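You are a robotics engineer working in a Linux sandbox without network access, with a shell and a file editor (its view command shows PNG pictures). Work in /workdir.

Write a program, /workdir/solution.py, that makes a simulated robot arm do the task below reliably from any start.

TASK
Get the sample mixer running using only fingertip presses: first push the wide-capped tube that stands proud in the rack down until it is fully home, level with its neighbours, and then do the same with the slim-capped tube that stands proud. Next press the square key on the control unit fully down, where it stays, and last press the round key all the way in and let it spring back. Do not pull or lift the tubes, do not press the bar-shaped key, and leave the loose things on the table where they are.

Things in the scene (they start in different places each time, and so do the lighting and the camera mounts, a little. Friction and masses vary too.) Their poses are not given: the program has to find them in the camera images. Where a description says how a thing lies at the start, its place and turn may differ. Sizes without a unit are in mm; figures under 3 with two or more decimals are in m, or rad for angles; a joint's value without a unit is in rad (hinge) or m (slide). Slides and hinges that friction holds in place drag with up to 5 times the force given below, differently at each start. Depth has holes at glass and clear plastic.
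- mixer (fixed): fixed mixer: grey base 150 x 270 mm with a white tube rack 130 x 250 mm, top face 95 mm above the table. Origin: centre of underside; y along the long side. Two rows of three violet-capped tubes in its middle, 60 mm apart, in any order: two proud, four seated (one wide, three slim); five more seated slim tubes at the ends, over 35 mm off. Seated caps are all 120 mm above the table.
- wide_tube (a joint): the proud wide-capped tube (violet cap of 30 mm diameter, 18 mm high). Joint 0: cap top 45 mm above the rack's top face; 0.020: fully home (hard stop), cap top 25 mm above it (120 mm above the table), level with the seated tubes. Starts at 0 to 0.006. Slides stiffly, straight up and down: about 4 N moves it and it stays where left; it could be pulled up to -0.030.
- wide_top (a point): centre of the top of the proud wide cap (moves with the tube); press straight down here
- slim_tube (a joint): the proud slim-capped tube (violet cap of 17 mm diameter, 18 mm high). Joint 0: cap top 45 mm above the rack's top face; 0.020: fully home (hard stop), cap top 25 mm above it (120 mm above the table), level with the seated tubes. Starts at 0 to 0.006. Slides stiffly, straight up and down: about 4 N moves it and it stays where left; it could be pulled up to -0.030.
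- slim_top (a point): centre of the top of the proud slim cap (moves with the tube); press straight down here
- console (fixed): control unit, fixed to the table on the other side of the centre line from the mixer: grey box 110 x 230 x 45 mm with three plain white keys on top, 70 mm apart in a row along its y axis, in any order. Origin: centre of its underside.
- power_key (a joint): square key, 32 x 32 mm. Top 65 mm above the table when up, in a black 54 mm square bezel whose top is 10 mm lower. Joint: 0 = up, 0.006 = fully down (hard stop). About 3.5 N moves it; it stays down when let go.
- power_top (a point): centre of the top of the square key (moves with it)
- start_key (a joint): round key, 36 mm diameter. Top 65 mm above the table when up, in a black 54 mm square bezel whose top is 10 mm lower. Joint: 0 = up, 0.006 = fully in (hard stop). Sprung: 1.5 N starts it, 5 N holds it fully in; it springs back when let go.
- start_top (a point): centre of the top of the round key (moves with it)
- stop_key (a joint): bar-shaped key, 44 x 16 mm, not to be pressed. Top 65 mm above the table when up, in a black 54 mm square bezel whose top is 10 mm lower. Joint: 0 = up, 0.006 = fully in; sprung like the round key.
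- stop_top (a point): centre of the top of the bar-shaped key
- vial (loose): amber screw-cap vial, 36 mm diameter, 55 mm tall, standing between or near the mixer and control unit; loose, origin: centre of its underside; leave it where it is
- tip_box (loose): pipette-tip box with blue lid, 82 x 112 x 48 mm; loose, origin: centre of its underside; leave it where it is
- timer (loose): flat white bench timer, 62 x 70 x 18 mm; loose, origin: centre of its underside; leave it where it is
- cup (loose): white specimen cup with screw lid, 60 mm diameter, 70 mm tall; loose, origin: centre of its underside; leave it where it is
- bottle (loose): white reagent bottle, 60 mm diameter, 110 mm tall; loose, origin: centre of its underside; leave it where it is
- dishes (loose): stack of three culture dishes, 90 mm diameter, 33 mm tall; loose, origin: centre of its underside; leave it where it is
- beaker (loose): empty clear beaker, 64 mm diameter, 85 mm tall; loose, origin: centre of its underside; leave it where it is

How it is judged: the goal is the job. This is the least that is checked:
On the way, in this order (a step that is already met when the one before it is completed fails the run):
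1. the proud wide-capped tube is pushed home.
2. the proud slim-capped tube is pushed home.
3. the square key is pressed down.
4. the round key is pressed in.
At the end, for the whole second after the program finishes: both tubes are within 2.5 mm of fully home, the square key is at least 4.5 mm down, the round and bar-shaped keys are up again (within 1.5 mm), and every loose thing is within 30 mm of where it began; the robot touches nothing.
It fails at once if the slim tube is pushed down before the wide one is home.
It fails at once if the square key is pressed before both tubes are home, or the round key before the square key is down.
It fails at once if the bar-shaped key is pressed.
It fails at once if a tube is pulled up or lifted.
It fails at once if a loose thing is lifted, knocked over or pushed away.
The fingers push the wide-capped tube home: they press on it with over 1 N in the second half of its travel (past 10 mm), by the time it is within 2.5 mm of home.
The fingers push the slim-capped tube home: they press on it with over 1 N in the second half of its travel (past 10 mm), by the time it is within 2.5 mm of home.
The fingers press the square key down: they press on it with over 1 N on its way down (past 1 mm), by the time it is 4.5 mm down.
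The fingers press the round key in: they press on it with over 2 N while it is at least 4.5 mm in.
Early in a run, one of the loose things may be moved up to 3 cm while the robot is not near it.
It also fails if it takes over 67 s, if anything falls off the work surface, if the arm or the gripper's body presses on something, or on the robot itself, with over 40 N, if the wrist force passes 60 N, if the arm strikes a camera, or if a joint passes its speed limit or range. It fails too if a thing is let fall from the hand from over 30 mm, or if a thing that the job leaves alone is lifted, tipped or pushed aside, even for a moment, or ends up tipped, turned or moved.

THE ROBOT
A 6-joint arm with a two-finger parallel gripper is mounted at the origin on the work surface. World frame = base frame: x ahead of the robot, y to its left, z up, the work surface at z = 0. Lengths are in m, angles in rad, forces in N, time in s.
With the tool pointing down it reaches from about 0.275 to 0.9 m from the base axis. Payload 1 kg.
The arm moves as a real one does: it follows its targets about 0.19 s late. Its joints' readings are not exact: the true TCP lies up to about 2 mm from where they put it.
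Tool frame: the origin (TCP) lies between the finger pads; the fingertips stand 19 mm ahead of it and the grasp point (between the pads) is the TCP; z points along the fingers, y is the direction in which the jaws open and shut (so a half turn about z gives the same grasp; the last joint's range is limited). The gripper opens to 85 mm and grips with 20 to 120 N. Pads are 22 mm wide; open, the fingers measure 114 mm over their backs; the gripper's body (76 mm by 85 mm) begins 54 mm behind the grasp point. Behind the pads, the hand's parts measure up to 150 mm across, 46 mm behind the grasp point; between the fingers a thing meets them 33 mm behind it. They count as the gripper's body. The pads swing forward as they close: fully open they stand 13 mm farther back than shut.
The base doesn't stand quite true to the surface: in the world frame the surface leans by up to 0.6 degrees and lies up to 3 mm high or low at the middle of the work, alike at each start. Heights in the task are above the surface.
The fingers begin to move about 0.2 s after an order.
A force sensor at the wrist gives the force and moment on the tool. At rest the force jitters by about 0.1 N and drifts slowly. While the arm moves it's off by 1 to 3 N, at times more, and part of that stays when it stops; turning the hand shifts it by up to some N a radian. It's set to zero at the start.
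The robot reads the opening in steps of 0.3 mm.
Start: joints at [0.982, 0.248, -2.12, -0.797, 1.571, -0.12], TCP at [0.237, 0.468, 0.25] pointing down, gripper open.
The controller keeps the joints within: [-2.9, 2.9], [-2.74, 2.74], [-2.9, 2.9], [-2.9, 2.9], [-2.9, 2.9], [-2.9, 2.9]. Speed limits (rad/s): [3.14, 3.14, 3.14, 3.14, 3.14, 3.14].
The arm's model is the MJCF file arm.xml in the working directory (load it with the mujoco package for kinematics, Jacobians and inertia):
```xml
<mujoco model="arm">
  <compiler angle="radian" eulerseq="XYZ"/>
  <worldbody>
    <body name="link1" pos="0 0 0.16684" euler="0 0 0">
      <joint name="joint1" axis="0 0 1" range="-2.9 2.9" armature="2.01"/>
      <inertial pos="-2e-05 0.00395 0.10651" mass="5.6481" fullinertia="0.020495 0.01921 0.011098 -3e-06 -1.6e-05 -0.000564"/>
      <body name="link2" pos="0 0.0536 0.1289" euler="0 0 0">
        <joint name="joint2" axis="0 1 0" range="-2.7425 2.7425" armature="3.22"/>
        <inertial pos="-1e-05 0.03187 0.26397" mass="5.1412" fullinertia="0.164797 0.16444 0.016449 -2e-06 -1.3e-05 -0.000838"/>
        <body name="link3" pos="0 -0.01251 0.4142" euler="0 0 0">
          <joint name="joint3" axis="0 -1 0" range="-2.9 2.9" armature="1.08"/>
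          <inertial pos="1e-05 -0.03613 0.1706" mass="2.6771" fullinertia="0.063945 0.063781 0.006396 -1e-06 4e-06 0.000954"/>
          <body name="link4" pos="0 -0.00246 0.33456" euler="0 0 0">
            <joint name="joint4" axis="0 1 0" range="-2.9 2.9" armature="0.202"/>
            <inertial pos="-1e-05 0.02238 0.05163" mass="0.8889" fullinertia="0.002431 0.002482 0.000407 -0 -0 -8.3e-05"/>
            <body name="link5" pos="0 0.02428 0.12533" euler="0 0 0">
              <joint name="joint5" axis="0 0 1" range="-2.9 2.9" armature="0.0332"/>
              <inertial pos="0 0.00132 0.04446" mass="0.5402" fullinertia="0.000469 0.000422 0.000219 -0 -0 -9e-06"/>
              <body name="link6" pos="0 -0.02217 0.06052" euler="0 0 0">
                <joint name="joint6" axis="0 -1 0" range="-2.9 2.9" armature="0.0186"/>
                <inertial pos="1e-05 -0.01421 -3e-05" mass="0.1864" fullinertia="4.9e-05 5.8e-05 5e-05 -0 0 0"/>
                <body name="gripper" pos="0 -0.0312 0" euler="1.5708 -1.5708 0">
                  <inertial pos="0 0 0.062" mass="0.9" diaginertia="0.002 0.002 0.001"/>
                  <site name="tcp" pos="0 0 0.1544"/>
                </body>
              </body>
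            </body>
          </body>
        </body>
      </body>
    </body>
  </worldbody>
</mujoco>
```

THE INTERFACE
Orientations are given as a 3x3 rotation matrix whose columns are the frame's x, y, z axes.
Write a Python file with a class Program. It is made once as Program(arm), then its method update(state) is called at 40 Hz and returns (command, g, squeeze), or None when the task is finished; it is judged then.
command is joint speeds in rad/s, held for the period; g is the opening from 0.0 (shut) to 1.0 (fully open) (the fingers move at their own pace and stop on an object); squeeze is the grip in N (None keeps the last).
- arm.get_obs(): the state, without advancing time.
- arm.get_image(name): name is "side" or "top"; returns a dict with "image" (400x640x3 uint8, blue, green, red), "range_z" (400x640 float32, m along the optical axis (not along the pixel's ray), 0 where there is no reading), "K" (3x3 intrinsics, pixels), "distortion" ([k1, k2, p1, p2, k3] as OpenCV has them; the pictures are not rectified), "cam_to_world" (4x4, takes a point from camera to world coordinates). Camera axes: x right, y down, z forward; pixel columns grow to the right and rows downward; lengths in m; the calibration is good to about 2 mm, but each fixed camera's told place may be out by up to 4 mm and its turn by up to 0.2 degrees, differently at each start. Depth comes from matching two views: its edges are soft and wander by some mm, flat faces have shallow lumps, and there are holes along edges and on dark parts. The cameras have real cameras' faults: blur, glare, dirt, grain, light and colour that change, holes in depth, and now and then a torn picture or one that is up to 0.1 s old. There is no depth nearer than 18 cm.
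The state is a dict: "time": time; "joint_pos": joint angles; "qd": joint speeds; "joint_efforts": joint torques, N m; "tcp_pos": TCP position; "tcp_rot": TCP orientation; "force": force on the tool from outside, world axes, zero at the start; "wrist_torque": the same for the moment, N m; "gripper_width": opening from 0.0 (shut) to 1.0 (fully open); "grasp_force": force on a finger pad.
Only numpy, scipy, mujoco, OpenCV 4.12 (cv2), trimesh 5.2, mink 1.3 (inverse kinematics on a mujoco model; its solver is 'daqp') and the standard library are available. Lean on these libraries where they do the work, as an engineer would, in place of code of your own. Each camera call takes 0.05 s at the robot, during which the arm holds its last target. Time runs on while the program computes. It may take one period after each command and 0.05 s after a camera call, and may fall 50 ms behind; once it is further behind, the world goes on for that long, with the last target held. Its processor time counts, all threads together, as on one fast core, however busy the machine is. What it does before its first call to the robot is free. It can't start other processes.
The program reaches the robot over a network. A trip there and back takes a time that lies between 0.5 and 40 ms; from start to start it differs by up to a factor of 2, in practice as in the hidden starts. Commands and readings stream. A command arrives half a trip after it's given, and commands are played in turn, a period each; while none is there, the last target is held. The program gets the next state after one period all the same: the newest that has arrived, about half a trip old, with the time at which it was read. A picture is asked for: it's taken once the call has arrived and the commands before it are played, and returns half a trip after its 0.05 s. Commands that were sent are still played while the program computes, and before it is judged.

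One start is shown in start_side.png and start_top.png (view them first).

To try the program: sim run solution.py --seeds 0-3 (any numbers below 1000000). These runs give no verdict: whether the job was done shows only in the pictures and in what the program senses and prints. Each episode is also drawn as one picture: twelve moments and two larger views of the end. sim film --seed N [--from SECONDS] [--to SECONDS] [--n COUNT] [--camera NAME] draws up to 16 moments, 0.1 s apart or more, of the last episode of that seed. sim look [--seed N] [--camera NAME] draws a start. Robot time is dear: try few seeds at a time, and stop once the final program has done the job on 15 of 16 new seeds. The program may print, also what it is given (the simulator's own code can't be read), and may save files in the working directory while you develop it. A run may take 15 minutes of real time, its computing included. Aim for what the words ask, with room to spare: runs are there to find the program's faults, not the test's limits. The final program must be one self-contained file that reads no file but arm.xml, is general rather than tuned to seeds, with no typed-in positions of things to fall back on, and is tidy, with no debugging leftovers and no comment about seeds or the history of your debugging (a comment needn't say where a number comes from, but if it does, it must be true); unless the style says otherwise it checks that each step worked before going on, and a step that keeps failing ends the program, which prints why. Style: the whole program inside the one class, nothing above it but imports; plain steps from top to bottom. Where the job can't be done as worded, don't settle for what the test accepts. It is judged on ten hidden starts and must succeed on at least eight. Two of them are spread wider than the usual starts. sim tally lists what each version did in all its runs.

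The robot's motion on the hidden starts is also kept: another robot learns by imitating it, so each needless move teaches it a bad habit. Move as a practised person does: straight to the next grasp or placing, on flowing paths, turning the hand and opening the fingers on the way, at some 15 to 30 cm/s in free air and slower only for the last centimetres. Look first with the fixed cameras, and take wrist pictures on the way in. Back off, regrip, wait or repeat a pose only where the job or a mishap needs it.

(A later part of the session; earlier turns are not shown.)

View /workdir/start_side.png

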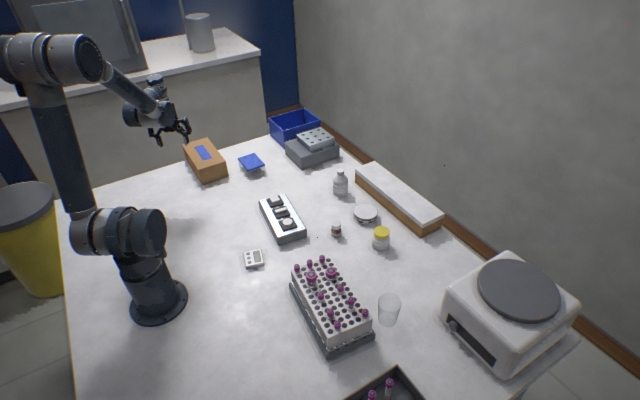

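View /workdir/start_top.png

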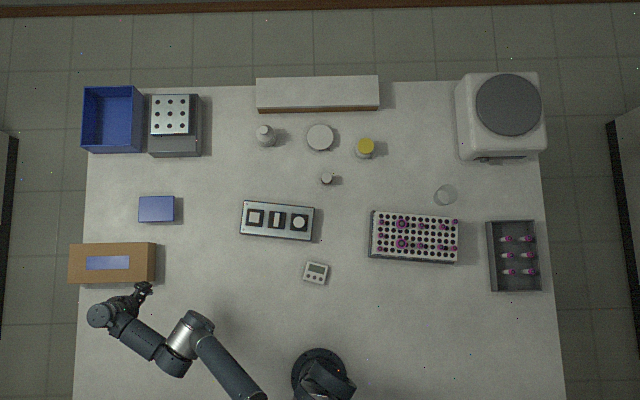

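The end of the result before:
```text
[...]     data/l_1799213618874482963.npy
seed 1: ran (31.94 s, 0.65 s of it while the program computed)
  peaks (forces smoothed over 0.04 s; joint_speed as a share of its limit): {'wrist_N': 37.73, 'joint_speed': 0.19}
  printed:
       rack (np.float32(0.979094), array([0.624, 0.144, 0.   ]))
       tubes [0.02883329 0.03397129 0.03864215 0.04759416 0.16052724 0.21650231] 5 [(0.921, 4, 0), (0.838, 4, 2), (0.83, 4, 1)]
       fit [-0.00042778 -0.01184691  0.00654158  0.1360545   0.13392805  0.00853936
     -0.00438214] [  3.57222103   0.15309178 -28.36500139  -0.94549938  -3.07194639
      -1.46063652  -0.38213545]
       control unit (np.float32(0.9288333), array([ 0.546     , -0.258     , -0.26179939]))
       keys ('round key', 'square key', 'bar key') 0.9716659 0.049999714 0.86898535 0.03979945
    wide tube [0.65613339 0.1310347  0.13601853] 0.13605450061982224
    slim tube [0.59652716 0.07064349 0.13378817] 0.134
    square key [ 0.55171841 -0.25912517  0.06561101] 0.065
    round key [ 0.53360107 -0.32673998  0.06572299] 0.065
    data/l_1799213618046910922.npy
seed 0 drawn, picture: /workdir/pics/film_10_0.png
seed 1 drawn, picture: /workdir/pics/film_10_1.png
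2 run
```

```bash
cd /workdir; python -c "import matplotlib" ; python - <<'E'
import numpy as np,glob
np.set_printoptions(precision=2,suppress=True,linewidth=170)
L=np.load(sorted(glob.glob('data/l_*'))[-1])
for i,r in enumerate(L):
    if i%4==0 and (r[6]<.15 and r[0]<15 or r[6]<.08) or i%20==0: print('%.2f'%r[0],'z %.2f goal %.2f'%(r[3]*1e3,r[6]*1e3),'exy',(r[1:3]-r[4:6])*1e3,'F',r[7:10],'M',r[10:13],'w %.2f'%r[13], r[26:28]*100)
E
```

View /workdir/pics/film_10_0.png

```text
0.00 z 227.36 goal 227.36 exy [-0.01  0.02] F [0. 0. 0.] M [-0. -0.  0.] w 1.00 [-0.7  -1.06]
1.48 z 231.05 goal 227.45 exy [-19.37  49.57] F [0.04 0.98 0.41] M [0.02 0.02 0.  ] w 0.51 [0.55 0.77]
1.98 z 231.90 goal 227.43 exy [-20.06  54.39] F [ 0.03 -0.22  0.08] M [-0.02  0.01  0.  ] w 0.00 [1.01 0.77]
2.48 z 231.98 goal 227.41 exy [-19.53  53.64] F [-0.18 -0.17 -0.27] M [-0.02  0.   -0.01] w 0.00 [1.29 0.42]
2.98 z 232.54 goal 227.40 exy [-20.81  52.75] F [ 0.32 -0.99  0.32] M [-0.    0.01  0.  ] w 0.00 [ 1.6  -0.01]
3.48 z 233.09 goal 227.38 exy [-20.41  51.93] F [ 0.42  0.59 -0.41] M [-0.01  0.01 -0.01] w 0.00 [ 1.73 -0.47]
3.98 z 232.44 goal 221.96 exy [-16.78  42.43] F [-0.2  -0.38  0.72] M [-0.03 -0.01 -0.01] w 0.00 [ 1.47 -0.72]
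4.48 z 186.67 goal 154.18 exy [ 4.12 -1.79] F [ 0.53 -0.14 -0.19] M [-0.02 -0.01 -0.  ] w 0.00 [ 1.33 -0.74]
4.58 z 172.12 goal 149.22 exy [ 3.81 -1.96] F [ 0.6  -0.58 -0.54] M [-0.02 -0.   -0.  ] w 0.00 [ 1.09 -0.61]
4.68 z 161.59 goal 148.52 exy [ 3.73 -2.  ] F [ 0.17 -1.18 -0.25] M [-0.02 -0.   -0.01] w 0.00 [ 1.01 -0.56]
4.78 z 156.30 goal 148.52 exy [ 3.99 -2.13] F [ 0.25 -0.62 -0.47] M [-0.02  0.01 -0.01] w 0.00 [ 1.08 -0.6 ]
4.88 z 154.49 goal 148.52 exy [ 4.36 -2.35] F [ 0.48 -0.59  0.05] M [-0.02 -0.01 -0.01] w 0.00 [ 1.21 -0.68]
4.98 z 153.63 goal 148.52 exy [ 4.41 -2.35] F [ 0.52 -0.4  -0.03] M [-0.03  0.   -0.01] w 0.00 [ 1.23 -0.69]
5.08 z 153.11 goal 148.52 exy [ 4.34 -2.32] F [ 0.39 -0.45 -0.05] M [-0.02  0.   -0.01] w 0.00 [ 1.21 -0.67]
5.18 z 152.78 goal 148.52 exy [ 4.27 -2.27] F [ 0.41 -0.59 -0.04] M [-0.02 -0.   -0.  ] w 0.00 [ 1.18 -0.66]
5.28 z 152.57 goal 146.52 exy [ 4.24 -2.25] F [ 0.41 -0.52  0.08] M [-0.02 -0.   -0.01] w 0.00 [ 1.17 -0.65]
5.38 z 151.86 goal 144.52 exy [ 4.32 -2.31] F [ 0.41 -0.33  0.29] M [-0.02 -0.   -0.  ] w 0.00 [ 1.19 -0.66]
5.48 z 150.10 goal 142.52 exy [ 4.17 -2.24] F [ 0.33 -0.6   0.13] M [-0.02 -0.   -0.01] w 0.00 [ 1.14 -0.63]
5.58 z 148.15 goal 140.52 exy [ 4.12 -2.21] F [ 0.34 -0.46  0.23] M [-0.02  0.    0.  ] w 0.00 [ 1.11 -0.62]
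5.68 z 146.15 goal 138.52 exy [ 4.12 -2.18] F [ 0.64 -0.34  0.35] M [-0.03 -0.01 -0.01] w 0.00 [ 1.1  -0.61]
5.78 z 144.23 goal 136.52 exy [ 4.15 -2.24] F [ 0.53 -0.69  0.26] M [-0.02 -0.   -0.01] w 0.00 [ 1.11 -0.62]
5.88 z 142.22 goal 134.52 exy [ 4.16 -2.19] F [ 0.54 -0.62  0.36] M [-0.02 -0.    0.  ] w 0.00 [ 1.11 -0.62]
5.98 z 140.24 goal 132.52 exy [ 4.16 -2.24] F [ 0.58 -0.37  0.3 ] M [-0.03 -0.01 -0.  ] w 0.00 [ 1.11 -0.62]
6.08 z 138.24 goal 130.52 exy [ 4.17 -2.26] F [ 0.43 -0.12 -0.06] M [-0.02 -0.01 -0.01] w 0.00 [ 1.12 -0.62]
6.18 z 136.25 goal 128.52 exy [ 4.2  -2.25] F [ 0.38 -0.43  0.3 ] M [-0.02 -0.01 -0.  ] w 0.00 [ 1.12 -0.62]
6.28 z 135.76 goal 128.12 exy [ 4.63 -2.47] F [-7.42  3.54 11.23] M [ 0.81  1.65 -0.01] w 0.00 [ 1.33 -0.8 ]
6.38 z 134.59 goal 127.72 exy [ 4.58 -2.44] F [-6.76  3.36 11.01] M [ 0.76  1.5  -0.02] w 0.00 [ 1.36 -0.79]
6.48 z 133.89 goal 127.32 exy [ 4.63 -2.46] F [-7.18  3.48 11.17] M [ 0.79  1.55 -0.01] w 0.00 [ 1.38 -0.8 ]
6.58 z 133.31 goal 126.92 exy [ 4.62 -2.45] F [-7.17  3.49 11.21] M [ 0.8   1.57 -0.01] w 0.00 [ 1.38 -0.81]
6.68 z 132.86 goal 126.52 exy [ 4.62 -2.47] F [-6.91  3.53 11.23] M [ 0.8   1.57 -0.01] w 0.00 [ 1.38 -0.81]
6.78 z 132.43 goal 126.12 exy [ 4.62 -2.45] F [-7.23  3.6  11.16] M [ 0.79  1.58 -0.01] w 0.00 [ 1.38 -0.81]
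6.88 z 132.02 goal 125.72 exy [ 4.62 -2.46] F [-7.17  3.65 11.25] M [ 0.8   1.58 -0.01] w 0.00 [ 1.38 -0.81]
6.98 z 131.59 goal 125.32 exy [ 4.6  -2.47] F [-7.2   3.64 11.26] M [ 0.8   1.57 -0.01] w 0.00 [ 1.38 -0.8 ]
7.08 z 131.20 goal 124.92 exy [ 4.63 -2.46] F [-7.13  3.6  11.13] M [ 0.8   1.58 -0.01] w 0.00 [ 1.38 -0.81]
7.18 z 130.80 goal 124.52 exy [ 4.62 -2.49] F [-7.3   3.71 11.27] M [ 0.8   1.58 -0.01] w 0.00 [ 1.38 -0.81]
7.28 z 130.38 goal 124.12 exy [ 4.61 -2.45] F [-7.07  3.64 11.13] M [ 0.8   1.58 -0.01] w 0.00 [ 1.38 -0.8 ]
7.38 z 130.00 goal 123.72 exy [ 4.63 -2.48] F [-7.09  3.47 11.16] M [ 0.8   1.58 -0.01] w 0.00 [ 1.38 -0.81]
7.48 z 129.60 goal 123.32 exy [ 4.62 -2.51] F [-7.    3.54 11.07] M [ 0.78  1.56 -0.01] w 0.00 [ 1.38 -0.81]
7.58 z 129.19 goal 122.92 exy [ 4.63 -2.48] F [-6.9   3.54 11.11] M [ 0.8   1.58 -0.01] w 0.00 [ 1.38 -0.81]
7.68 z 128.78 goal 122.52 exy [ 4.65 -2.49] F [-7.15  3.54 11.19] M [ 0.8   1.57 -0.01] w 0.00 [ 1.38 -0.81]
7.78 z 128.38 goal 122.12 exy [ 4.63 -2.48] F [-6.93  3.69 10.99] M [ 0.8   1.57 -0.02] w 0.00 [ 1.38 -0.81]
7.88 z 127.97 goal 121.72 exy [ 4.64 -2.48] F [-6.99  3.52 11.28] M [ 0.8   1.57 -0.01] w 0.00 [ 1.38 -0.81]
7.98 z 127.57 goal 121.32 exy [ 4.65 -2.51] F [-7.08  3.47 11.09] M [ 0.79  1.56 -0.01] w 0.00 [ 1.38 -0.81]
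8.08 z 127.16 goal 120.92 exy [ 4.64 -2.5 ] F [-6.92  3.61 11.19] M [ 0.79  1.56 -0.01] w 0.00 [ 1.38 -0.81]
8.18 z 126.76 goal 120.52 exy [ 4.65 -2.49] F [-7.03  3.58 11.2 ] M [ 0.79  1.57 -0.02] w 0.00 [ 1.38 -0.81]
8.28 z 126.37 goal 120.12 exy [ 4.67 -2.5 ] F [-7.05  3.5  11.15] M [ 0.79  1.57 -0.02] w 0.00 [ 1.38 -0.81]
8.38 z 125.97 goal 119.72 exy [ 4.66 -2.5 ] F [-7.21  3.49 11.33] M [ 0.79  1.57 -0.01] w 0.00 [ 1.38 -0.81]
8.48 z 125.54 goal 119.32 exy [ 4.65 -2.48] F [-7.11  3.42 11.32] M [ 0.79  1.57 -0.01] w 0.00 [ 1.37 -0.81]
8.58 z 125.14 goal 118.92 exy [ 4.65 -2.49] F [-7.1   3.57 11.13] M [ 0.79  1.57 -0.02] w 0.00 [ 1.37 -0.81]
8.68 z 124.75 goal 118.52 exy [ 4.68 -2.49] F [-7.14  3.4  11.1 ] M [ 0.78  1.57 -0.01] w 0.00 [ 1.38 -0.81]
8.78 z 124.37 goal 118.12 exy [ 4.68 -2.52] F [-6.91  3.52 11.16] M [ 0.79  1.57 -0.01] w 0.00 [ 1.38 -0.81]
8.88 z 123.92 goal 117.72 exy [ 4.64 -2.51] F [-7.14  3.48 11.11] M [ 0.79  1.57 -0.01] w 0.00 [ 1.37 -0.81]
8.98 z 123.52 goal 117.32 exy [ 4.66 -2.51] F [-7.22  3.36 11.36] M [ 0.78  1.57 -0.01] w 0.00 [ 1.37 -0.81]
9.08 z 123.12 goal 116.92 exy [ 4.67 -2.52] F [-7.35  3.3  11.27] M [ 0.78  1.57 -0.02] w 0.00 [ 1.38 -0.81]
9.18 z 122.71 goal 116.52 exy [ 4.66 -2.54] F [-7.2   3.36 11.25] M [ 0.79  1.57 -0.01] w 0.00 [ 1.38 -0.81]
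9.28 z 122.32 goal 116.12 exy [ 4.67 -2.52] F [-7.12  3.38 11.28] M [ 0.78  1.57 -0.01] w 0.00 [ 1.38 -0.81]
9.38 z 121.92 goal 115.72 exy [ 4.68 -2.51] F [-7.04  3.47 11.23] M [ 0.78  1.57 -0.02] w 0.00 [ 1.38 -0.81]
9.48 z 121.80 goal 115.32 exy [ 4.76 -2.56] F [-8.68  4.21 13.7 ] M [ 0.95  1.91 -0.02] w 0.00 [ 1.42 -0.84]
9.58 z 121.76 goal 114.92 exy [ 4.84 -2.6 ] F [-10.07   4.93  15.59] M [ 1.1   2.18 -0.01] w 0.00 [ 1.47 -0.88]
9.68 z 121.71 goal 114.52 exy [ 4.92 -2.62] F [-11.43   5.6   17.63] M [ 1.25  2.47 -0.02] w 0.00 [ 1.52 -0.91]
9.78 z 121.67 goal 114.12 exy [ 5.02 -2.68] F [-12.92   6.34  19.65] M [ 1.41  2.77 -0.02] w 0.00 [ 1.58 -0.95]
9.88 z 121.60 goal 113.72 exy [ 5.06 -2.71] F [-14.31   7.02  21.67] M [ 1.55  3.06 -0.02] w 0.00 [ 1.62 -0.98]
9.98 z 121.56 goal 113.32 exy [ 5.14 -2.77] F [-15.79   7.87  23.75] M [ 1.7   3.34 -0.02] w 0.00 [ 1.67 -1.02]
10.08 z 121.53 goal 112.92 exy [ 5.24 -2.78] F [-17.11   8.66  25.82] M [ 1.86  3.63 -0.01] w 0.00 [ 1.72 -1.05]
10.18 z 121.48 goal 112.92 exy [ 5.32 -2.82] F [-18.49   9.35  27.79] M [ 2.    3.92 -0.02] w 0.00 [ 1.77 -1.08]
10.28 z 121.46 goal 112.92 exy [ 5.35 -2.86] F [-19.15   9.72  28.86] M [ 2.08  4.06 -0.02] w 0.00 [ 1.8  -1.11]
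10.38 z 121.45 goal 112.92 exy [ 5.37 -2.88] F [-19.5    9.78  29.23] M [ 2.11  4.12 -0.02] w 0.00 [ 1.82 -1.11]
10.48 z 121.45 goal 112.92 exy [ 5.39 -2.87] F [-19.5    9.87  29.37] M [ 2.12  4.14 -0.02] w 0.00 [ 1.82 -1.12]
10.58 z 121.44 goal 112.92 exy [ 5.36 -2.87] F [-19.6    9.88  29.37] M [ 2.13  4.15 -0.01] w 0.00 [ 1.82 -1.11]
10.68 z 121.45 goal 113.13 exy [ 5.38 -2.87] F [-19.58   9.95  29.4 ] M [ 2.12  4.15 -0.02] w 0.00 [ 1.83 -1.12]
10.78 z 121.43 goal 115.74 exy [ 5.36 -2.87] F [-19.64   9.83  29.42] M [ 2.12  4.14 -0.02] w 0.00 [ 1.82 -1.12]
10.88 z 121.46 goal 125.08 exy [ 5.38 -2.85] F [-19.52   9.87  29.39] M [ 2.12  4.13 -0.02] w 0.00 [ 1.83 -1.12]
10.98 z 121.76 goal 139.18 exy [ 4.38 -2.32] F [-1.65  0.51  4.56] M [ 0.21  0.49 -0.01] w 0.00 [ 1.4 -0.8]
11.48 z 167.80 goal 166.94 exy [ 9.89 48.89] F [ 0.14  0.2  -1.47] M [ 0.02  0.02 -0.01] w 0.00 [ 1.09 -0.66]
11.88 z 158.99 goal 149.27 exy [2.84 4.19] F [ 0.06 -1.63 -0.79] M [-0.07  0.   -0.01] w 0.00 [ 0.56 -0.49]
11.98 z 154.15 goal 149.23 exy [2.37 0.88] F [ 0.52 -0.76 -0.38] M [-0.04  0.   -0.01] w 0.00 [ 0.46 -0.38]
12.08 z 153.79 goal 149.23 exy [ 3.39 -1.09] F [ 0.57 -0.55  0.08] M [-0.04 -0.01 -0.02] w 0.00 [ 0.81 -0.65]
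12.18 z 153.48 goal 149.23 exy [ 3.6  -1.77] F [ 0.47 -0.44  0.06] M [-0.02 -0.01  0.  ] w 0.00 [ 0.9  -0.72]
12.28 z 153.37 goal 149.23 exy [ 3.67 -2.18] F [ 0.38 -0.39  0.01] M [-0.02 -0.   -0.01] w 0.00 [ 0.95 -0.76]
12.38 z 153.29 goal 149.23 exy [ 3.66 -2.44] F [ 0.31 -0.25  0.12] M [-0.02 -0.01 -0.01] w 0.00 [ 0.98 -0.78]
12.48 z 153.22 goal 147.73 exy [ 3.65 -2.58] F [ 0.34 -0.3   0.16] M [-0.02 -0.   -0.01] w 0.00 [ 0.99 -0.79]
12.58 z 152.98 goal 145.73 exy [ 3.82 -2.82] F [ 0.45 -0.27  0.21] M [-0.02 -0.01 -0.  ] w 0.00 [ 1.05 -0.84]
12.68 z 151.73 goal 143.73 exy [ 3.98 -3.07] F [ 0.3  -0.53  0.05] M [-0.02  0.   -0.  ] w 0.00 [ 1.08 -0.86]
12.78 z 150.28 goal 141.73 exy [ 4.33 -3.39] F [ 0.27 -0.32  0.26] M [-0.02 -0.   -0.  ] w 0.00 [ 1.14 -0.92]
12.88 z 148.75 goal 139.73 exy [ 4.7  -3.71] F [ 0.39 -0.47  0.31] M [-0.03 -0.01 -0.  ] w 0.00 [ 1.22 -0.98]
12.98 z 146.52 goal 137.73 exy [ 4.46 -3.51] F [ 0.5  -0.8   0.39] M [-0.02 -0.   -0.01] w 0.00 [ 1.17 -0.94]
13.08 z 143.98 goal 135.73 exy [ 4.01 -3.18] F [ 0.8  -0.46  0.29] M [-0.02 -0.01 -0.  ] w 0.00 [ 1.06 -0.85]
13.18 z 141.88 goal 133.73 exy [ 3.91 -3.07] F [ 0.4  -0.37  0.3 ] M [-0.02 -0.01 -0.  ] w 0.00 [ 1.05 -0.84]
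13.28 z 139.82 goal 131.73 exy [ 3.82 -3.  ] F [ 0.31 -0.68 -0.1 ] M [-0.03  0.01 -0.  ] w 0.00 [ 1.03 -0.83]
13.38 z 137.67 goal 129.73 exy [ 3.73 -2.92] F [ 0.42 -0.54  0.02] M [-0.03  0.   -0.01] w 0.00 [ 1.01 -0.81]
13.48 z 136.71 goal 128.53 exy [ 4.   -3.12] F [-3.43  2.33  5.82] M [ 0.5   0.69 -0.01] w -0.00 [ 1.14 -0.94]
13.58 z 136.00 goal 128.13 exy [ 4.21 -3.26] F [-6.35  4.62 10.75] M [ 1.04  1.4  -0.01] w 0.00 [ 1.25 -1.04]
13.68 z 134.91 goal 127.73 exy [ 4.18 -3.27] F [-5.98  4.43 10.57] M [ 1.    1.35 -0.01] w 0.00 [ 1.25 -1.04]
13.78 z 134.22 goal 127.33 exy [ 4.19 -3.26] F [-6.    4.41 10.58] M [ 1.    1.34 -0.01] w 0.00 [ 1.25 -1.04]
13.88 z 133.73 goal 126.93 exy [ 4.17 -3.28] F [-6.12  4.37 10.45] M [ 1.01  1.35 -0.02] w 0.00 [ 1.25 -1.04]
13.98 z 133.33 goal 126.53 exy [ 4.19 -3.28] F [-6.23  4.47 10.79] M [ 1.01  1.36 -0.01] w 0.00 [ 1.26 -1.05]
14.08 z 132.89 goal 126.13 exy [ 4.19 -3.28] F [-6.18  4.55 10.72] M [ 1.01  1.37 -0.02] w 0.00 [ 1.25 -1.04]
14.18 z 132.46 goal 125.73 exy [ 4.2  -3.26] F [-6.13  4.52 10.61] M [ 1.01  1.36 -0.01] w 0.00 [ 1.25 -1.04]
14.28 z 132.08 goal 125.33 exy [ 4.19 -3.29] F [-6.17  4.49 10.58] M [ 1.01  1.36 -0.02] w 0.00 [ 1.25 -1.05]
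14.38 z 131.66 goal 124.93 exy [ 4.2  -3.28] F [-6.14  4.33 10.54] M [ 1.01  1.36 -0.01] w 0.00 [ 1.25 -1.05]
14.48 z 131.27 goal 124.53 exy [ 4.2  -3.28] F [-6.16  4.44 10.62] M [ 1.    1.36 -0.01] w 0.00 [ 1.25 -1.04]
14.58 z 130.87 goal 124.13 exy [ 4.19 -3.31] F [-6.09  4.47 10.41] M [ 1.01  1.36 -0.01] w 0.00 [ 1.25 -1.05]
14.68 z 130.46 goal 123.73 exy [ 4.19 -3.29] F [-6.18  4.47 10.51] M [ 1.    1.36 -0.01] w 0.00 [ 1.25 -1.04]
14.78 z 130.07 goal 123.33 exy [ 4.22 -3.29] F [-6.14  4.45 10.61] M [ 1.    1.36 -0.01] w 0.00 [ 1.25 -1.05]
14.88 z 129.65 goal 122.93 exy [ 4.21 -3.3 ] F [-6.2   4.28 10.43] M [ 1.    1.35 -0.01] w 0.00 [ 1.25 -1.05]
14.98 z 129.23 goal 122.53 exy [ 4.21 -3.3 ] F [-6.19  4.44 10.44] M [ 1.    1.36 -0.01] w 0.00 [ 1.25 -1.04]
15.48 z 127.23 goal 120.53 exy [ 4.23 -3.3 ] F [-6.29  4.38 10.65] M [ 1.    1.36 -0.01] w 0.00 [ 1.25 -1.05]
15.98 z 125.20 goal 118.53 exy [ 4.23 -3.3 ] F [-6.02  4.54 10.53] M [ 1.    1.35 -0.01] w 0.00 [ 1.25 -1.04]
16.48 z 123.18 goal 116.53 exy [ 4.24 -3.3 ] F [-6.01  4.39 10.5 ] M [ 1.    1.34 -0.02] w 0.00 [ 1.25 -1.04]
16.98 z 122.25 goal 114.53 exy [ 4.45 -3.49] F [-9.92  7.43 16.71] M [ 1.62  2.18 -0.02] w 0.00 [ 1.36 -1.16]
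17.48 z 122.02 goal 112.53 exy [ 4.78 -3.71] F [-15.97  11.88  25.48] M [ 2.54  3.4  -0.02] w 0.00 [ 1.55 -1.34]
17.98 z 121.97 goal 112.43 exy [ 4.93 -3.84] F [-18.54  13.77  29.09] M [ 2.92  3.91 -0.02] w 0.00 [ 1.64 -1.43]
18.48 z 123.08 goal 148.28 exy [ 1.51 -4.5 ] F [-0.36 -0.57 -2.16] M [-0.    0.05 -0.01] w 0.00 [ 0.46 -0.39]
18.98 z 160.59 goal 157.50 exy [  3.02 -58.53] F [ 0.69 -1.06 -0.06] M [-0.04 -0.01 -0.01] w 0.00 [ 0.79 -0.54]
19.48 z 161.52 goal 157.47 exy [  4.03 -59.  ] F [-0.21 -0.82 -0.07] M [-0.02 -0.01 -0.01] w 0.00 [ 0.94 -0.37]
19.98 z 161.63 goal 157.44 exy [  4.48 -58.25] F [ 0.6  -0.94  0.  ] M [-0.02 -0.01 -0.01] w 0.00 [ 1.05 -0.14]
20.48 z 151.16 goal 119.44 exy [ 4.24 -8.68] F [-0.14  0.53  1.05] M [ 0.04  0.   -0.  ] w 0.00 [1.45 0.18]
20.88 z 96.85 goal 77.42 exy [ 6.25 -0.05] F [ 0.61 -0.28 -0.5 ] M [-0.01 -0.   -0.01] w 0.00 [1.32 0.14]
20.98 z 87.88 goal 77.15 exy [5.86 0.04] F [ 0.39 -0.59 -0.39] M [-0.01  0.   -0.01] w 0.00 [1.26 0.14]
21.08 z 83.75 goal 77.15 exy [5.68 0.28] F [ 0.51 -0.36 -0.07] M [-0.01  0.01 -0.01] w 0.00 [1.32 0.15]
21.18 z 82.27 goal 77.15 exy [5.71 0.46] F [ 0.4  -0.04  0.22] M [-0.01 -0.   -0.  ] w 0.00 [1.41 0.15]
21.28 z 81.58 goal 77.15 exy [5.56 0.51] F [0.39 0.18 0.28] M [-0.01  0.   -0.01] w 0.00 [1.42 0.15]
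21.38 z 81.12 goal 77.15 exy [5.37 0.56] F [0.3  0.05 0.22] M [-0.01  0.   -0.  ] w 0.00 [1.38 0.15]
21.48 z 80.81 goal 76.65 exy [5.2  0.54] F [0.38 0.02 0.23] M [-0.    0.01 -0.01] w 0.00 [1.34 0.14]
21.58 z 80.61 goal 74.65 exy [5.21 0.59] F [0.3 0.1 0.2] M [-0.01 -0.   -0.01] w 0.00 [1.35 0.15]
21.68 z 79.54 goal 72.65 exy [5.18 0.59] F [0.5  0.22 0.15] M [-0.01 -0.   -0.01] w 0.00 [1.34 0.15]
21.78 z 77.68 goal 70.65 exy [5.   0.54] F [0.6  0.32 0.23] M [-0.01 -0.   -0.  ] w 0.00 [1.28 0.14]
21.88 z 75.76 goal 68.65 exy [4.98 0.55] F [ 0.45 -0.1   0.4 ] M [-0.01 -0.   -0.  ] w 0.00 [1.27 0.14]
21.98 z 73.74 goal 66.65 exy [4.94 0.55] F [ 0.2  -0.06  0.26] M [-0.01  0.    0.  ] w 0.00 [1.25 0.13]
22.08 z 71.78 goal 65.45 exy [4.96 0.56] F [ 0.51 -0.2   0.42] M [-0.01  0.   -0.  ] w 0.00 [1.26 0.14]
22.18 z 69.90 goal 65.05 exy [4.85 0.55] F [ 0.42 -0.04 -0.16] M [-0.01  0.   -0.  ] w 0.00 [1.22 0.13]
22.28 z 68.91 goal 64.65 exy [4.92 0.54] F [ 0.38 -0.01  0.11] M [-0.01  0.   -0.  ] w 0.00 [1.24 0.14]
22.38 z 68.37 goal 64.25 exy [4.98 0.56] F [0.41 0.08 0.15] M [-0.01 -0.   -0.  ] w 0.00 [1.27 0.14]
22.48 z 67.89 goal 63.85 exy [4.99 0.52] F [ 0.33 -0.09  0.26] M [-0.01  0.   -0.01] w 0.00 [1.27 0.14]
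22.58 z 67.47 goal 63.45 exy [4.99 0.55] F [ 0.39 -0.    0.21] M [-0.01 -0.   -0.  ] w 0.00 [1.28 0.14]
22.68 z 67.06 goal 63.05 exy [4.99 0.56] F [ 0.43 -0.11  0.19] M [-0.01  0.   -0.01] w 0.00 [1.28 0.14]
22.78 z 66.61 goal 62.65 exy [4.96 0.54] F [ 0.46 -0.1   0.04] M [-0.01 -0.   -0.  ] w 0.00 [1.27 0.14]
22.88 z 66.19 goal 62.25 exy [4.96 0.54] F [0.49 0.12 0.18] M [-0.01  0.   -0.  ] w 0.00 [1.27 0.14]
22.98 z 65.77 goal 61.85 exy [4.95 0.57] F [ 0.29 -0.03  0.15] M [-0.02 -0.01 -0.  ] w 0.00 [1.26 0.14]
23.08 z 65.36 goal 61.45 exy [4.95 0.55] F [ 0.31 -0.09  0.28] M [-0.01  0.   -0.  ] w 0.00 [1.26 0.14]
23.18 z 64.97 goal 61.05 exy [4.96 0.55] F [ 0.22 -0.06  0.15] M [-0.01 -0.   -0.01] w 0.00 [1.27 0.14]
23.28 z 64.82 goal 60.65 exy [5.01 0.54] F [-2.01 -0.39  3.66] M [-0.08  0.48 -0.01] w -0.00 [1.32 0.13]
23.38 z 64.78 goal 60.25 exy [5.07 0.54] F [-4.46 -0.63  6.92] M [-0.14  1.   -0.01] w -0.00 [1.38 0.12]
23.48 z 64.72 goal 59.85 exy [5.12 0.55] F [-7.   -0.88 10.4 ] M [-0.21  1.54 -0.02] w -0.00 [1.44 0.12]
23.58 z 64.59 goal 59.45 exy [5.12 0.55] F [-8.04 -0.99 11.99] M [-0.24  1.77 -0.02] w 0.00 [1.48 0.11]
23.68 z 64.22 goal 59.05 exy [5.11 0.54] F [-8.38 -1.08 12.12] M [-0.24  1.76 -0.01] w 0.00 [1.49 0.11]
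23.78 z 63.83 goal 58.65 exy [5.14 0.54] F [-7.93 -1.04 12.12] M [-0.24  1.75 -0.02] w 0.00 [1.49 0.12]
23.88 z 63.43 goal 58.25 exy [5.13 0.55] F [-8.03 -1.09 11.91] M [-0.23  1.75 -0.02] w 0.00 [1.49 0.12]
23.98 z 63.03 goal 57.85 exy [5.15 0.54] F [-8.01 -1.13 12.  ] M [-0.23  1.74 -0.02] w 0.00 [1.5  0.12]
24.08 z 62.63 goal 57.45 exy [5.12 0.54] F [-7.9  -1.09 11.84] M [-0.23  1.73 -0.02] w 0.00 [1.5  0.11]
24.18 z 62.23 goal 57.05 exy [5.13 0.53] F [-7.92 -1.08 11.95] M [-0.23  1.72 -0.02] w 0.00 [1.5  0.12]
24.28 z 61.83 goal 56.65 exy [5.12 0.55] F [-7.65 -1.01 11.99] M [-0.25  1.71 -0.01] w 0.00 [1.5  0.11]
24.38 z 61.44 goal 56.25 exy [5.14 0.54] F [-7.81 -1.21 11.94] M [-0.24  1.69 -0.02] w 0.00 [1.51 0.11]
24.48 z 61.06 goal 55.85 exy [5.15 0.54] F [-7.78 -1.15 11.89] M [-0.24  1.7  -0.02] w 0.00 [1.51 0.11]
24.58 z 60.64 goal 55.45 exy [5.13 0.54] F [-7.62 -1.04 12.12] M [-0.23  1.68 -0.01] w 0.00 [1.51 0.12]
24.68 z 60.23 goal 55.05 exy [5.14 0.53] F [-7.77 -0.89 12.07] M [-0.22  1.66 -0.01] w 0.00 [1.51 0.11]
24.78 z 59.87 goal 54.65 exy [5.16 0.54] F [-7.88 -0.99 12.06] M [-0.23  1.67 -0.01] w 0.00 [1.52 0.11]
24.88 z 59.43 goal 54.25 exy [5.13 0.54] F [-7.6  -0.93 12.08] M [-0.24  1.65 -0.01] w 0.00 [1.52 0.11]
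24.98 z 59.04 goal 53.85 exy [5.15 0.51] F [-7.6  -1.08 12.03] M [-0.24  1.64 -0.02] w 0.00 [1.52 0.11]
25.08 z 58.72 goal 53.45 exy [5.15 0.52] F [-8.63 -1.09 13.57] M [-0.25  1.85 -0.02] w 0.00 [1.54 0.11]
25.18 z 58.68 goal 53.05 exy [5.21 0.53] F [-10.87  -1.41  16.44] M [-0.3   2.32 -0.01] w 0.00 [1.6 0.1]
25.28 z 58.60 goal 52.65 exy [5.25 0.53] F [-13.1   -1.73  19.54] M [-0.36  2.78 -0.01] w 0.00 [1.66 0.09]
25.38 z 58.51 goal 52.25 exy [5.28 0.54] F [-15.35  -1.85  22.25] M [-0.41  3.24 -0.02] w 0.00 [1.71 0.09]
25.48 z 58.48 goal 51.85 exy [5.36 0.54] F [-17.55  -2.08  25.3 ] M [-0.47  3.7  -0.02] w 0.00 [1.77 0.08]
25.58 z 58.41 goal 51.75 exy [5.4  0.55] F [-19.6   -2.41  28.06] M [-0.52  4.15 -0.02] w 0.00 [1.83 0.08]
25.68 z 58.39 goal 51.75 exy [5.43 0.54] F [-20.67  -2.45  29.72] M [-0.54  4.34 -0.02] w 0.00 [1.89 0.08]
25.78 z 58.36 goal 51.75 exy [5.43 0.55] F [-21.05  -2.48  30.49] M [-0.55  4.43 -0.02] w 0.00 [1.91 0.08]
25.88 z 58.36 goal 51.75 exy [5.42 0.57] F [-21.16  -2.71  30.56] M [-0.6   4.44 -0.03] w 0.00 [1.92 0.03]
25.98 z 58.34 goal 51.75 exy [5.41 0.55] F [-21.28  -2.76  30.76] M [-0.6   4.46 -0.03] w 0.00 [1.92 0.02]
26.08 z 58.35 goal 51.84 exy [5.41 0.56] F [-21.34  -2.79  30.73] M [-0.6   4.46 -0.03] w 0.00 [1.92 0.02]
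26.18 z 58.35 goal 53.42 exy [5.42 0.56] F [-21.28  -2.78  30.74] M [-0.6   4.46 -0.02] w 0.00 [1.92 0.02]
26.28 z 58.36 goal 60.92 exy [5.44 0.56] F [-21.31  -2.77  30.72] M [-0.6   4.46 -0.02] w 0.00 [1.93 0.03]
26.38 z 58.68 goal 74.26 exy [5.11 0.37] F [-4.28 -1.27  5.83] M [-0.18  0.96 -0.01] w 0.00 [1.6  0.07]
26.48 z 63.35 goal 87.61 exy [ 4.11 -2.5 ] F [-0.1  -0.12 -0.93] M [-0.02  0.05 -0.01] w 0.00 [0.81 0.05]
26.98 z 98.66 goal 95.14 exy [ 16.53 -50.11] F [-0.64 -1.06  0.01] M [-0.02 -0.   -0.  ] w 0.00 [1.1  0.21]
27.18 z 98.96 goal 79.84 exy [ 10.04 -18.95] F [-0.15  0.58  1.63] M [ 0.07  0.01 -0.  ] w 0.00 [1.55 0.51]
27.28 z 91.09 goal 76.68 exy [ 5.38 -6.96] F [ 0.5   0.72 -0.58] M [ 0.05  0.02 -0.01] w 0.00 [0.94 0.35]
27.38 z 84.45 goal 76.37 exy [ 4.27 -2.03] F [ 0.23  0.3  -0.59] M [ 0.02 -0.   -0.01] w 0.00 [0.88 0.3 ]
27.48 z 81.22 goal 76.37 exy [ 4.25 -0.21] F [0.16 0.22 0.22] M [ 0.    0.01 -0.01] w 0.00 [0.95 0.31]
27.58 z 80.36 goal 76.37 exy [4.67 0.61] F [0.34 0.17 0.26] M [-0.01  0.01 -0.  ] w 0.00 [1.12 0.36]
27.68 z 80.07 goal 76.37 exy [4.81 1.01] F [ 0.18  0.   -0.01] M [-0.01  0.   -0.  ] w 0.00 [1.19 0.39]
27.78 z 79.92 goal 76.37 exy [4.81 1.26] F [0.21 0.13 0.21] M [-0.01  0.    0.  ] w 0.00 [1.22 0.4 ]
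27.88 z 79.81 goal 75.87 exy [4.78 1.39] F [ 0.18 -0.01  0.09] M [-0.01  0.01  0.  ] w 0.00 [1.22 0.39]
27.98 z 79.68 goal 73.87 exy [4.81 1.51] F [ 0.13 -0.08  0.28] M [-0.01  0.01  0.  ] w 0.00 [1.24 0.41]
28.08 z 78.75 goal 71.87 exy [4.86 1.61] F [ 0.5  -0.04  0.36] M [-0.01  0.01 -0.01] w 0.00 [1.27 0.41]
28.18 z 76.98 goal 69.87 exy [4.8  1.63] F [0.2  0.02 0.03] M [-0.01  0.   -0.  ] w 0.00 [1.23 0.4 ]
28.28 z 75.02 goal 67.87 exy [4.77 1.62] F [0.06 0.05 0.23] M [-0.  0. -0.] w 0.00 [1.21 0.39]
28.38 z 73.07 goal 65.87 exy [4.79 1.67] F [0.52 0.03 0.31] M [-0.01 -0.   -0.01] w 0.00 [1.22 0.4 ]
28.48 z 71.10 goal 64.67 exy [4.83 1.67] F [ 0.19 -0.05  0.1 ] M [-0.01 -0.   -0.  ] w 0.00 [1.22 0.4 ]
28.58 z 69.25 goal 64.27 exy [4.75 1.63] F [ 0.57 -0.07 -0.19] M [-0.01 -0.   -0.01] w 0.00 [1.19 0.39]
28.68 z 68.28 goal 63.87 exy [4.83 1.67] F [0.48 0.14 0.17] M [-0. -0. -0.] w 0.00 [1.22 0.4 ]
28.78 z 67.74 goal 63.47 exy [4.88 1.68] F [0.31 0.1  0.28] M [ 0.   -0.   -0.01] w 0.00 [1.25 0.41]
28.88 z 67.27 goal 63.07 exy [4.89 1.69] F [0.2  0.   0.23] M [-0.01  0.   -0.  ] w 0.00 [1.25 0.41]
28.98 z 66.85 goal 62.67 exy [4.89 1.69] F [0.44 0.12 0.2 ] M [-0.01  0.    0.  ] w 0.00 [1.25 0.41]
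29.08 z 66.41 goal 62.27 exy [4.87 1.75] F [0.3  0.13 0.28] M [-0.01  0.    0.01] w 0.00 [1.24 0.44]
29.18 z 66.00 goal 61.87 exy [4.87 1.73] F [ 0.27 -0.04  0.16] M [-0.01  0.   -0.  ] w 0.00 [1.24 0.43]
29.28 z 65.55 goal 61.47 exy [4.85 1.72] F [ 0.22 -0.11  0.09] M [-0.01  0.   -0.01] w 0.00 [1.23 0.43]
29.38 z 65.15 goal 61.07 exy [4.83 1.73] F [ 0.32 -0.09  0.17] M [-0.01  0.01 -0.  ] w 0.00 [1.23 0.43]
29.48 z 64.73 goal 60.67 exy [4.83 1.71] F [0.4  0.07 0.18] M [-0.02  0.   -0.01] w 0.00 [1.23 0.43]
29.58 z 64.32 goal 60.27 exy [4.8 1.7] F [0.19 0.15 0.15] M [-0.01  0.   -0.  ] w 0.00 [1.22 0.43]
29.68 z 63.96 goal 59.87 exy [4.85 1.72] F [-0.16 -0.12  0.99] M [-0.05  0.1  -0.01] w 0.00 [1.24 0.43]
29.78 z 63.69 goal 59.47 exy [4.86 1.72] F [-0.64 -0.1   1.63] M [-0.09  0.19 -0.01] w -0.00 [1.26 0.43]
29.88 z 63.28 goal 59.07 exy [4.84 1.72] F [-0.66 -0.32  1.81] M [-0.1   0.21 -0.01] w -0.00 [1.26 0.42]
29.98 z 62.85 goal 58.67 exy [4.83 1.72] F [-0.6  -0.22  2.11] M [-0.11  0.22 -0.01] w -0.00 [1.26 0.43]
30.08 z 62.43 goal 58.27 exy [4.85 1.72] F [-0.71 -0.53  2.33] M [-0.13  0.23 -0.01] w -0.00 [1.26 0.43]
30.18 z 62.02 goal 57.87 exy [4.85 1.71] F [-0.76 -0.59  2.78] M [-0.14  0.24 -0.01] w -0.00 [1.26 0.43]
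30.28 z 61.63 goal 57.47 exy [4.87 1.69] F [-0.76 -0.45  2.9 ] M [-0.14  0.26 -0.01] w -0.00 [1.26 0.43]
30.38 z 61.22 goal 57.07 exy [4.85 1.71] F [-0.77 -0.49  2.9 ] M [-0.14  0.26 -0.01] w -0.00 [1.26 0.43]
30.48 z 60.81 goal 56.67 exy [4.87 1.7 ] F [-0.85 -0.57  3.34] M [-0.15  0.26 -0.01] w -0.00 [1.26 0.43]
30.58 z 60.42 goal 56.27 exy [4.87 1.7 ] F [-0.86 -0.84  3.46] M [-0.17  0.27 -0.01] w -0.00 [1.26 0.43]
30.68 z 60.02 goal 55.87 exy [4.88 1.7 ] F [-1.01 -0.76  3.91] M [-0.18  0.27 -0.01] w -0.00 [1.26 0.43]
30.78 z 59.63 goal 55.47 exy [4.88 1.71] F [-1.   -0.51  4.13] M [-0.18  0.28 -0.01] w -0.00 [1.26 0.43]
30.88 z 59.22 goal 55.07 exy [4.89 1.69] F [-1.01 -0.74  4.43] M [-0.18  0.28 -0.01] w -0.00 [1.27 0.43]
30.98 z 58.82 goal 54.67 exy [4.88 1.69] F [-1.03 -0.8   4.66] M [-0.18  0.29 -0.01] w -0.00 [1.26 0.43]
31.08 z 58.41 goal 54.27 exy [4.86 1.7 ] F [-1.   -0.91  4.79] M [-0.21  0.29 -0.01] w -0.00 [1.26 0.43]
31.18 z 58.01 goal 53.87 exy [4.87 1.7 ] F [-1.02 -0.86  5.05] M [-0.21  0.29 -0.01] w -0.00 [1.26 0.43]
31.28 z 57.82 goal 53.47 exy [4.9  1.71] F [-2.65 -1.38  7.49] M [-0.35  0.64 -0.01] w -0.00 [1.3  0.44]
31.38 z 57.76 goal 53.07 exy [4.97 1.71] F [-4.86 -2.3  10.73] M [-0.52  1.1  -0.01] w 0.00 [1.36 0.44]
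31.48 z 57.69 goal 52.67 exy [5.01 1.73] F [-6.96 -3.09 13.58] M [-0.68  1.52 -0.02] w 0.00 [1.41 0.46]
31.58 z 57.64 goal 52.27 exy [5.05 1.76] F [-9.12 -3.91 16.35] M [-0.85  1.96 -0.01] w 0.00 [1.47 0.47]
31.68 z 57.57 goal 51.87 exy [5.1  1.75] F [-11.13  -4.66  19.31] M [-1.01  2.39 -0.02] w 0.00 [1.52 0.47]
31.78 z 57.53 goal 51.47 exy [5.14 1.79] F [-13.17  -5.47  22.09] M [-1.18  2.83 -0.02] w 0.00 [1.58 0.48]
31.88 z 57.47 goal 51.07 exy [5.2  1.79] F [-15.13  -6.52  24.9 ] M [-1.4   3.21 -0.02] w 0.00 [1.65 0.45]
31.98 z 57.41 goal 50.97 exy [5.24 1.81] F [-17.14  -7.39  27.81] M [-1.58  3.64 -0.03] w 0.00 [1.71 0.45]
32.08 z 57.37 goal 50.97 exy [5.24 1.85] F [-18.54  -7.96  29.62] M [-1.7   3.91 -0.03] w 0.00 [1.74 0.45]
32.18 z 57.37 goal 50.97 exy [5.26 1.85] F [-19.05  -8.27  30.38] M [-1.74  4.03 -0.03] w 0.00 [1.76 0.45]
32.28 z 57.38 goal 50.97 exy [5.28 1.85] F [-19.22  -8.3   30.59] M [-1.77  4.07 -0.03] w 0.00 [1.77 0.45]
32.38 z 57.35 goal 50.97 exy [5.27 1.85] F [-19.39  -8.33  30.57] M [-1.78  4.08 -0.02] w 0.00 [1.77 0.45]
32.48 z 57.35 goal 51.06 exy [5.26 1.85] F [-19.43  -8.33  30.71] M [-1.77  4.09 -0.03] w 0.00 [1.77 0.45]
32.58 z 57.34 goal 52.64 exy [5.28 1.83] F [-19.35  -8.27  30.72] M [-1.77  4.1  -0.03] w 0.00 [1.77 0.45]
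32.68 z 57.36 goal 60.14 exy [5.27 1.84] F [-19.42  -8.41  30.78] M [-1.77  4.09 -0.03] w 0.00 [1.77 0.45]
32.78 z 57.83 goal 73.56 exy [4.99 1.76] F [-5.7  -3.23  9.52] M [-0.69  1.27 -0.01] w 0.00 [1.49 0.42]
32.98 z 74.67 goal 101.81 exy [3.39 1.61] F [ 0.15 -0.39 -0.79] M [-0.05  0.02 -0.01] w 0.00 [0.69 0.32]
Traceback (most recent call last):
  File "<string>", line 1, in <module>
    import matplotlib
ModuleNotFoundError: No module named 'matplotlib'
```

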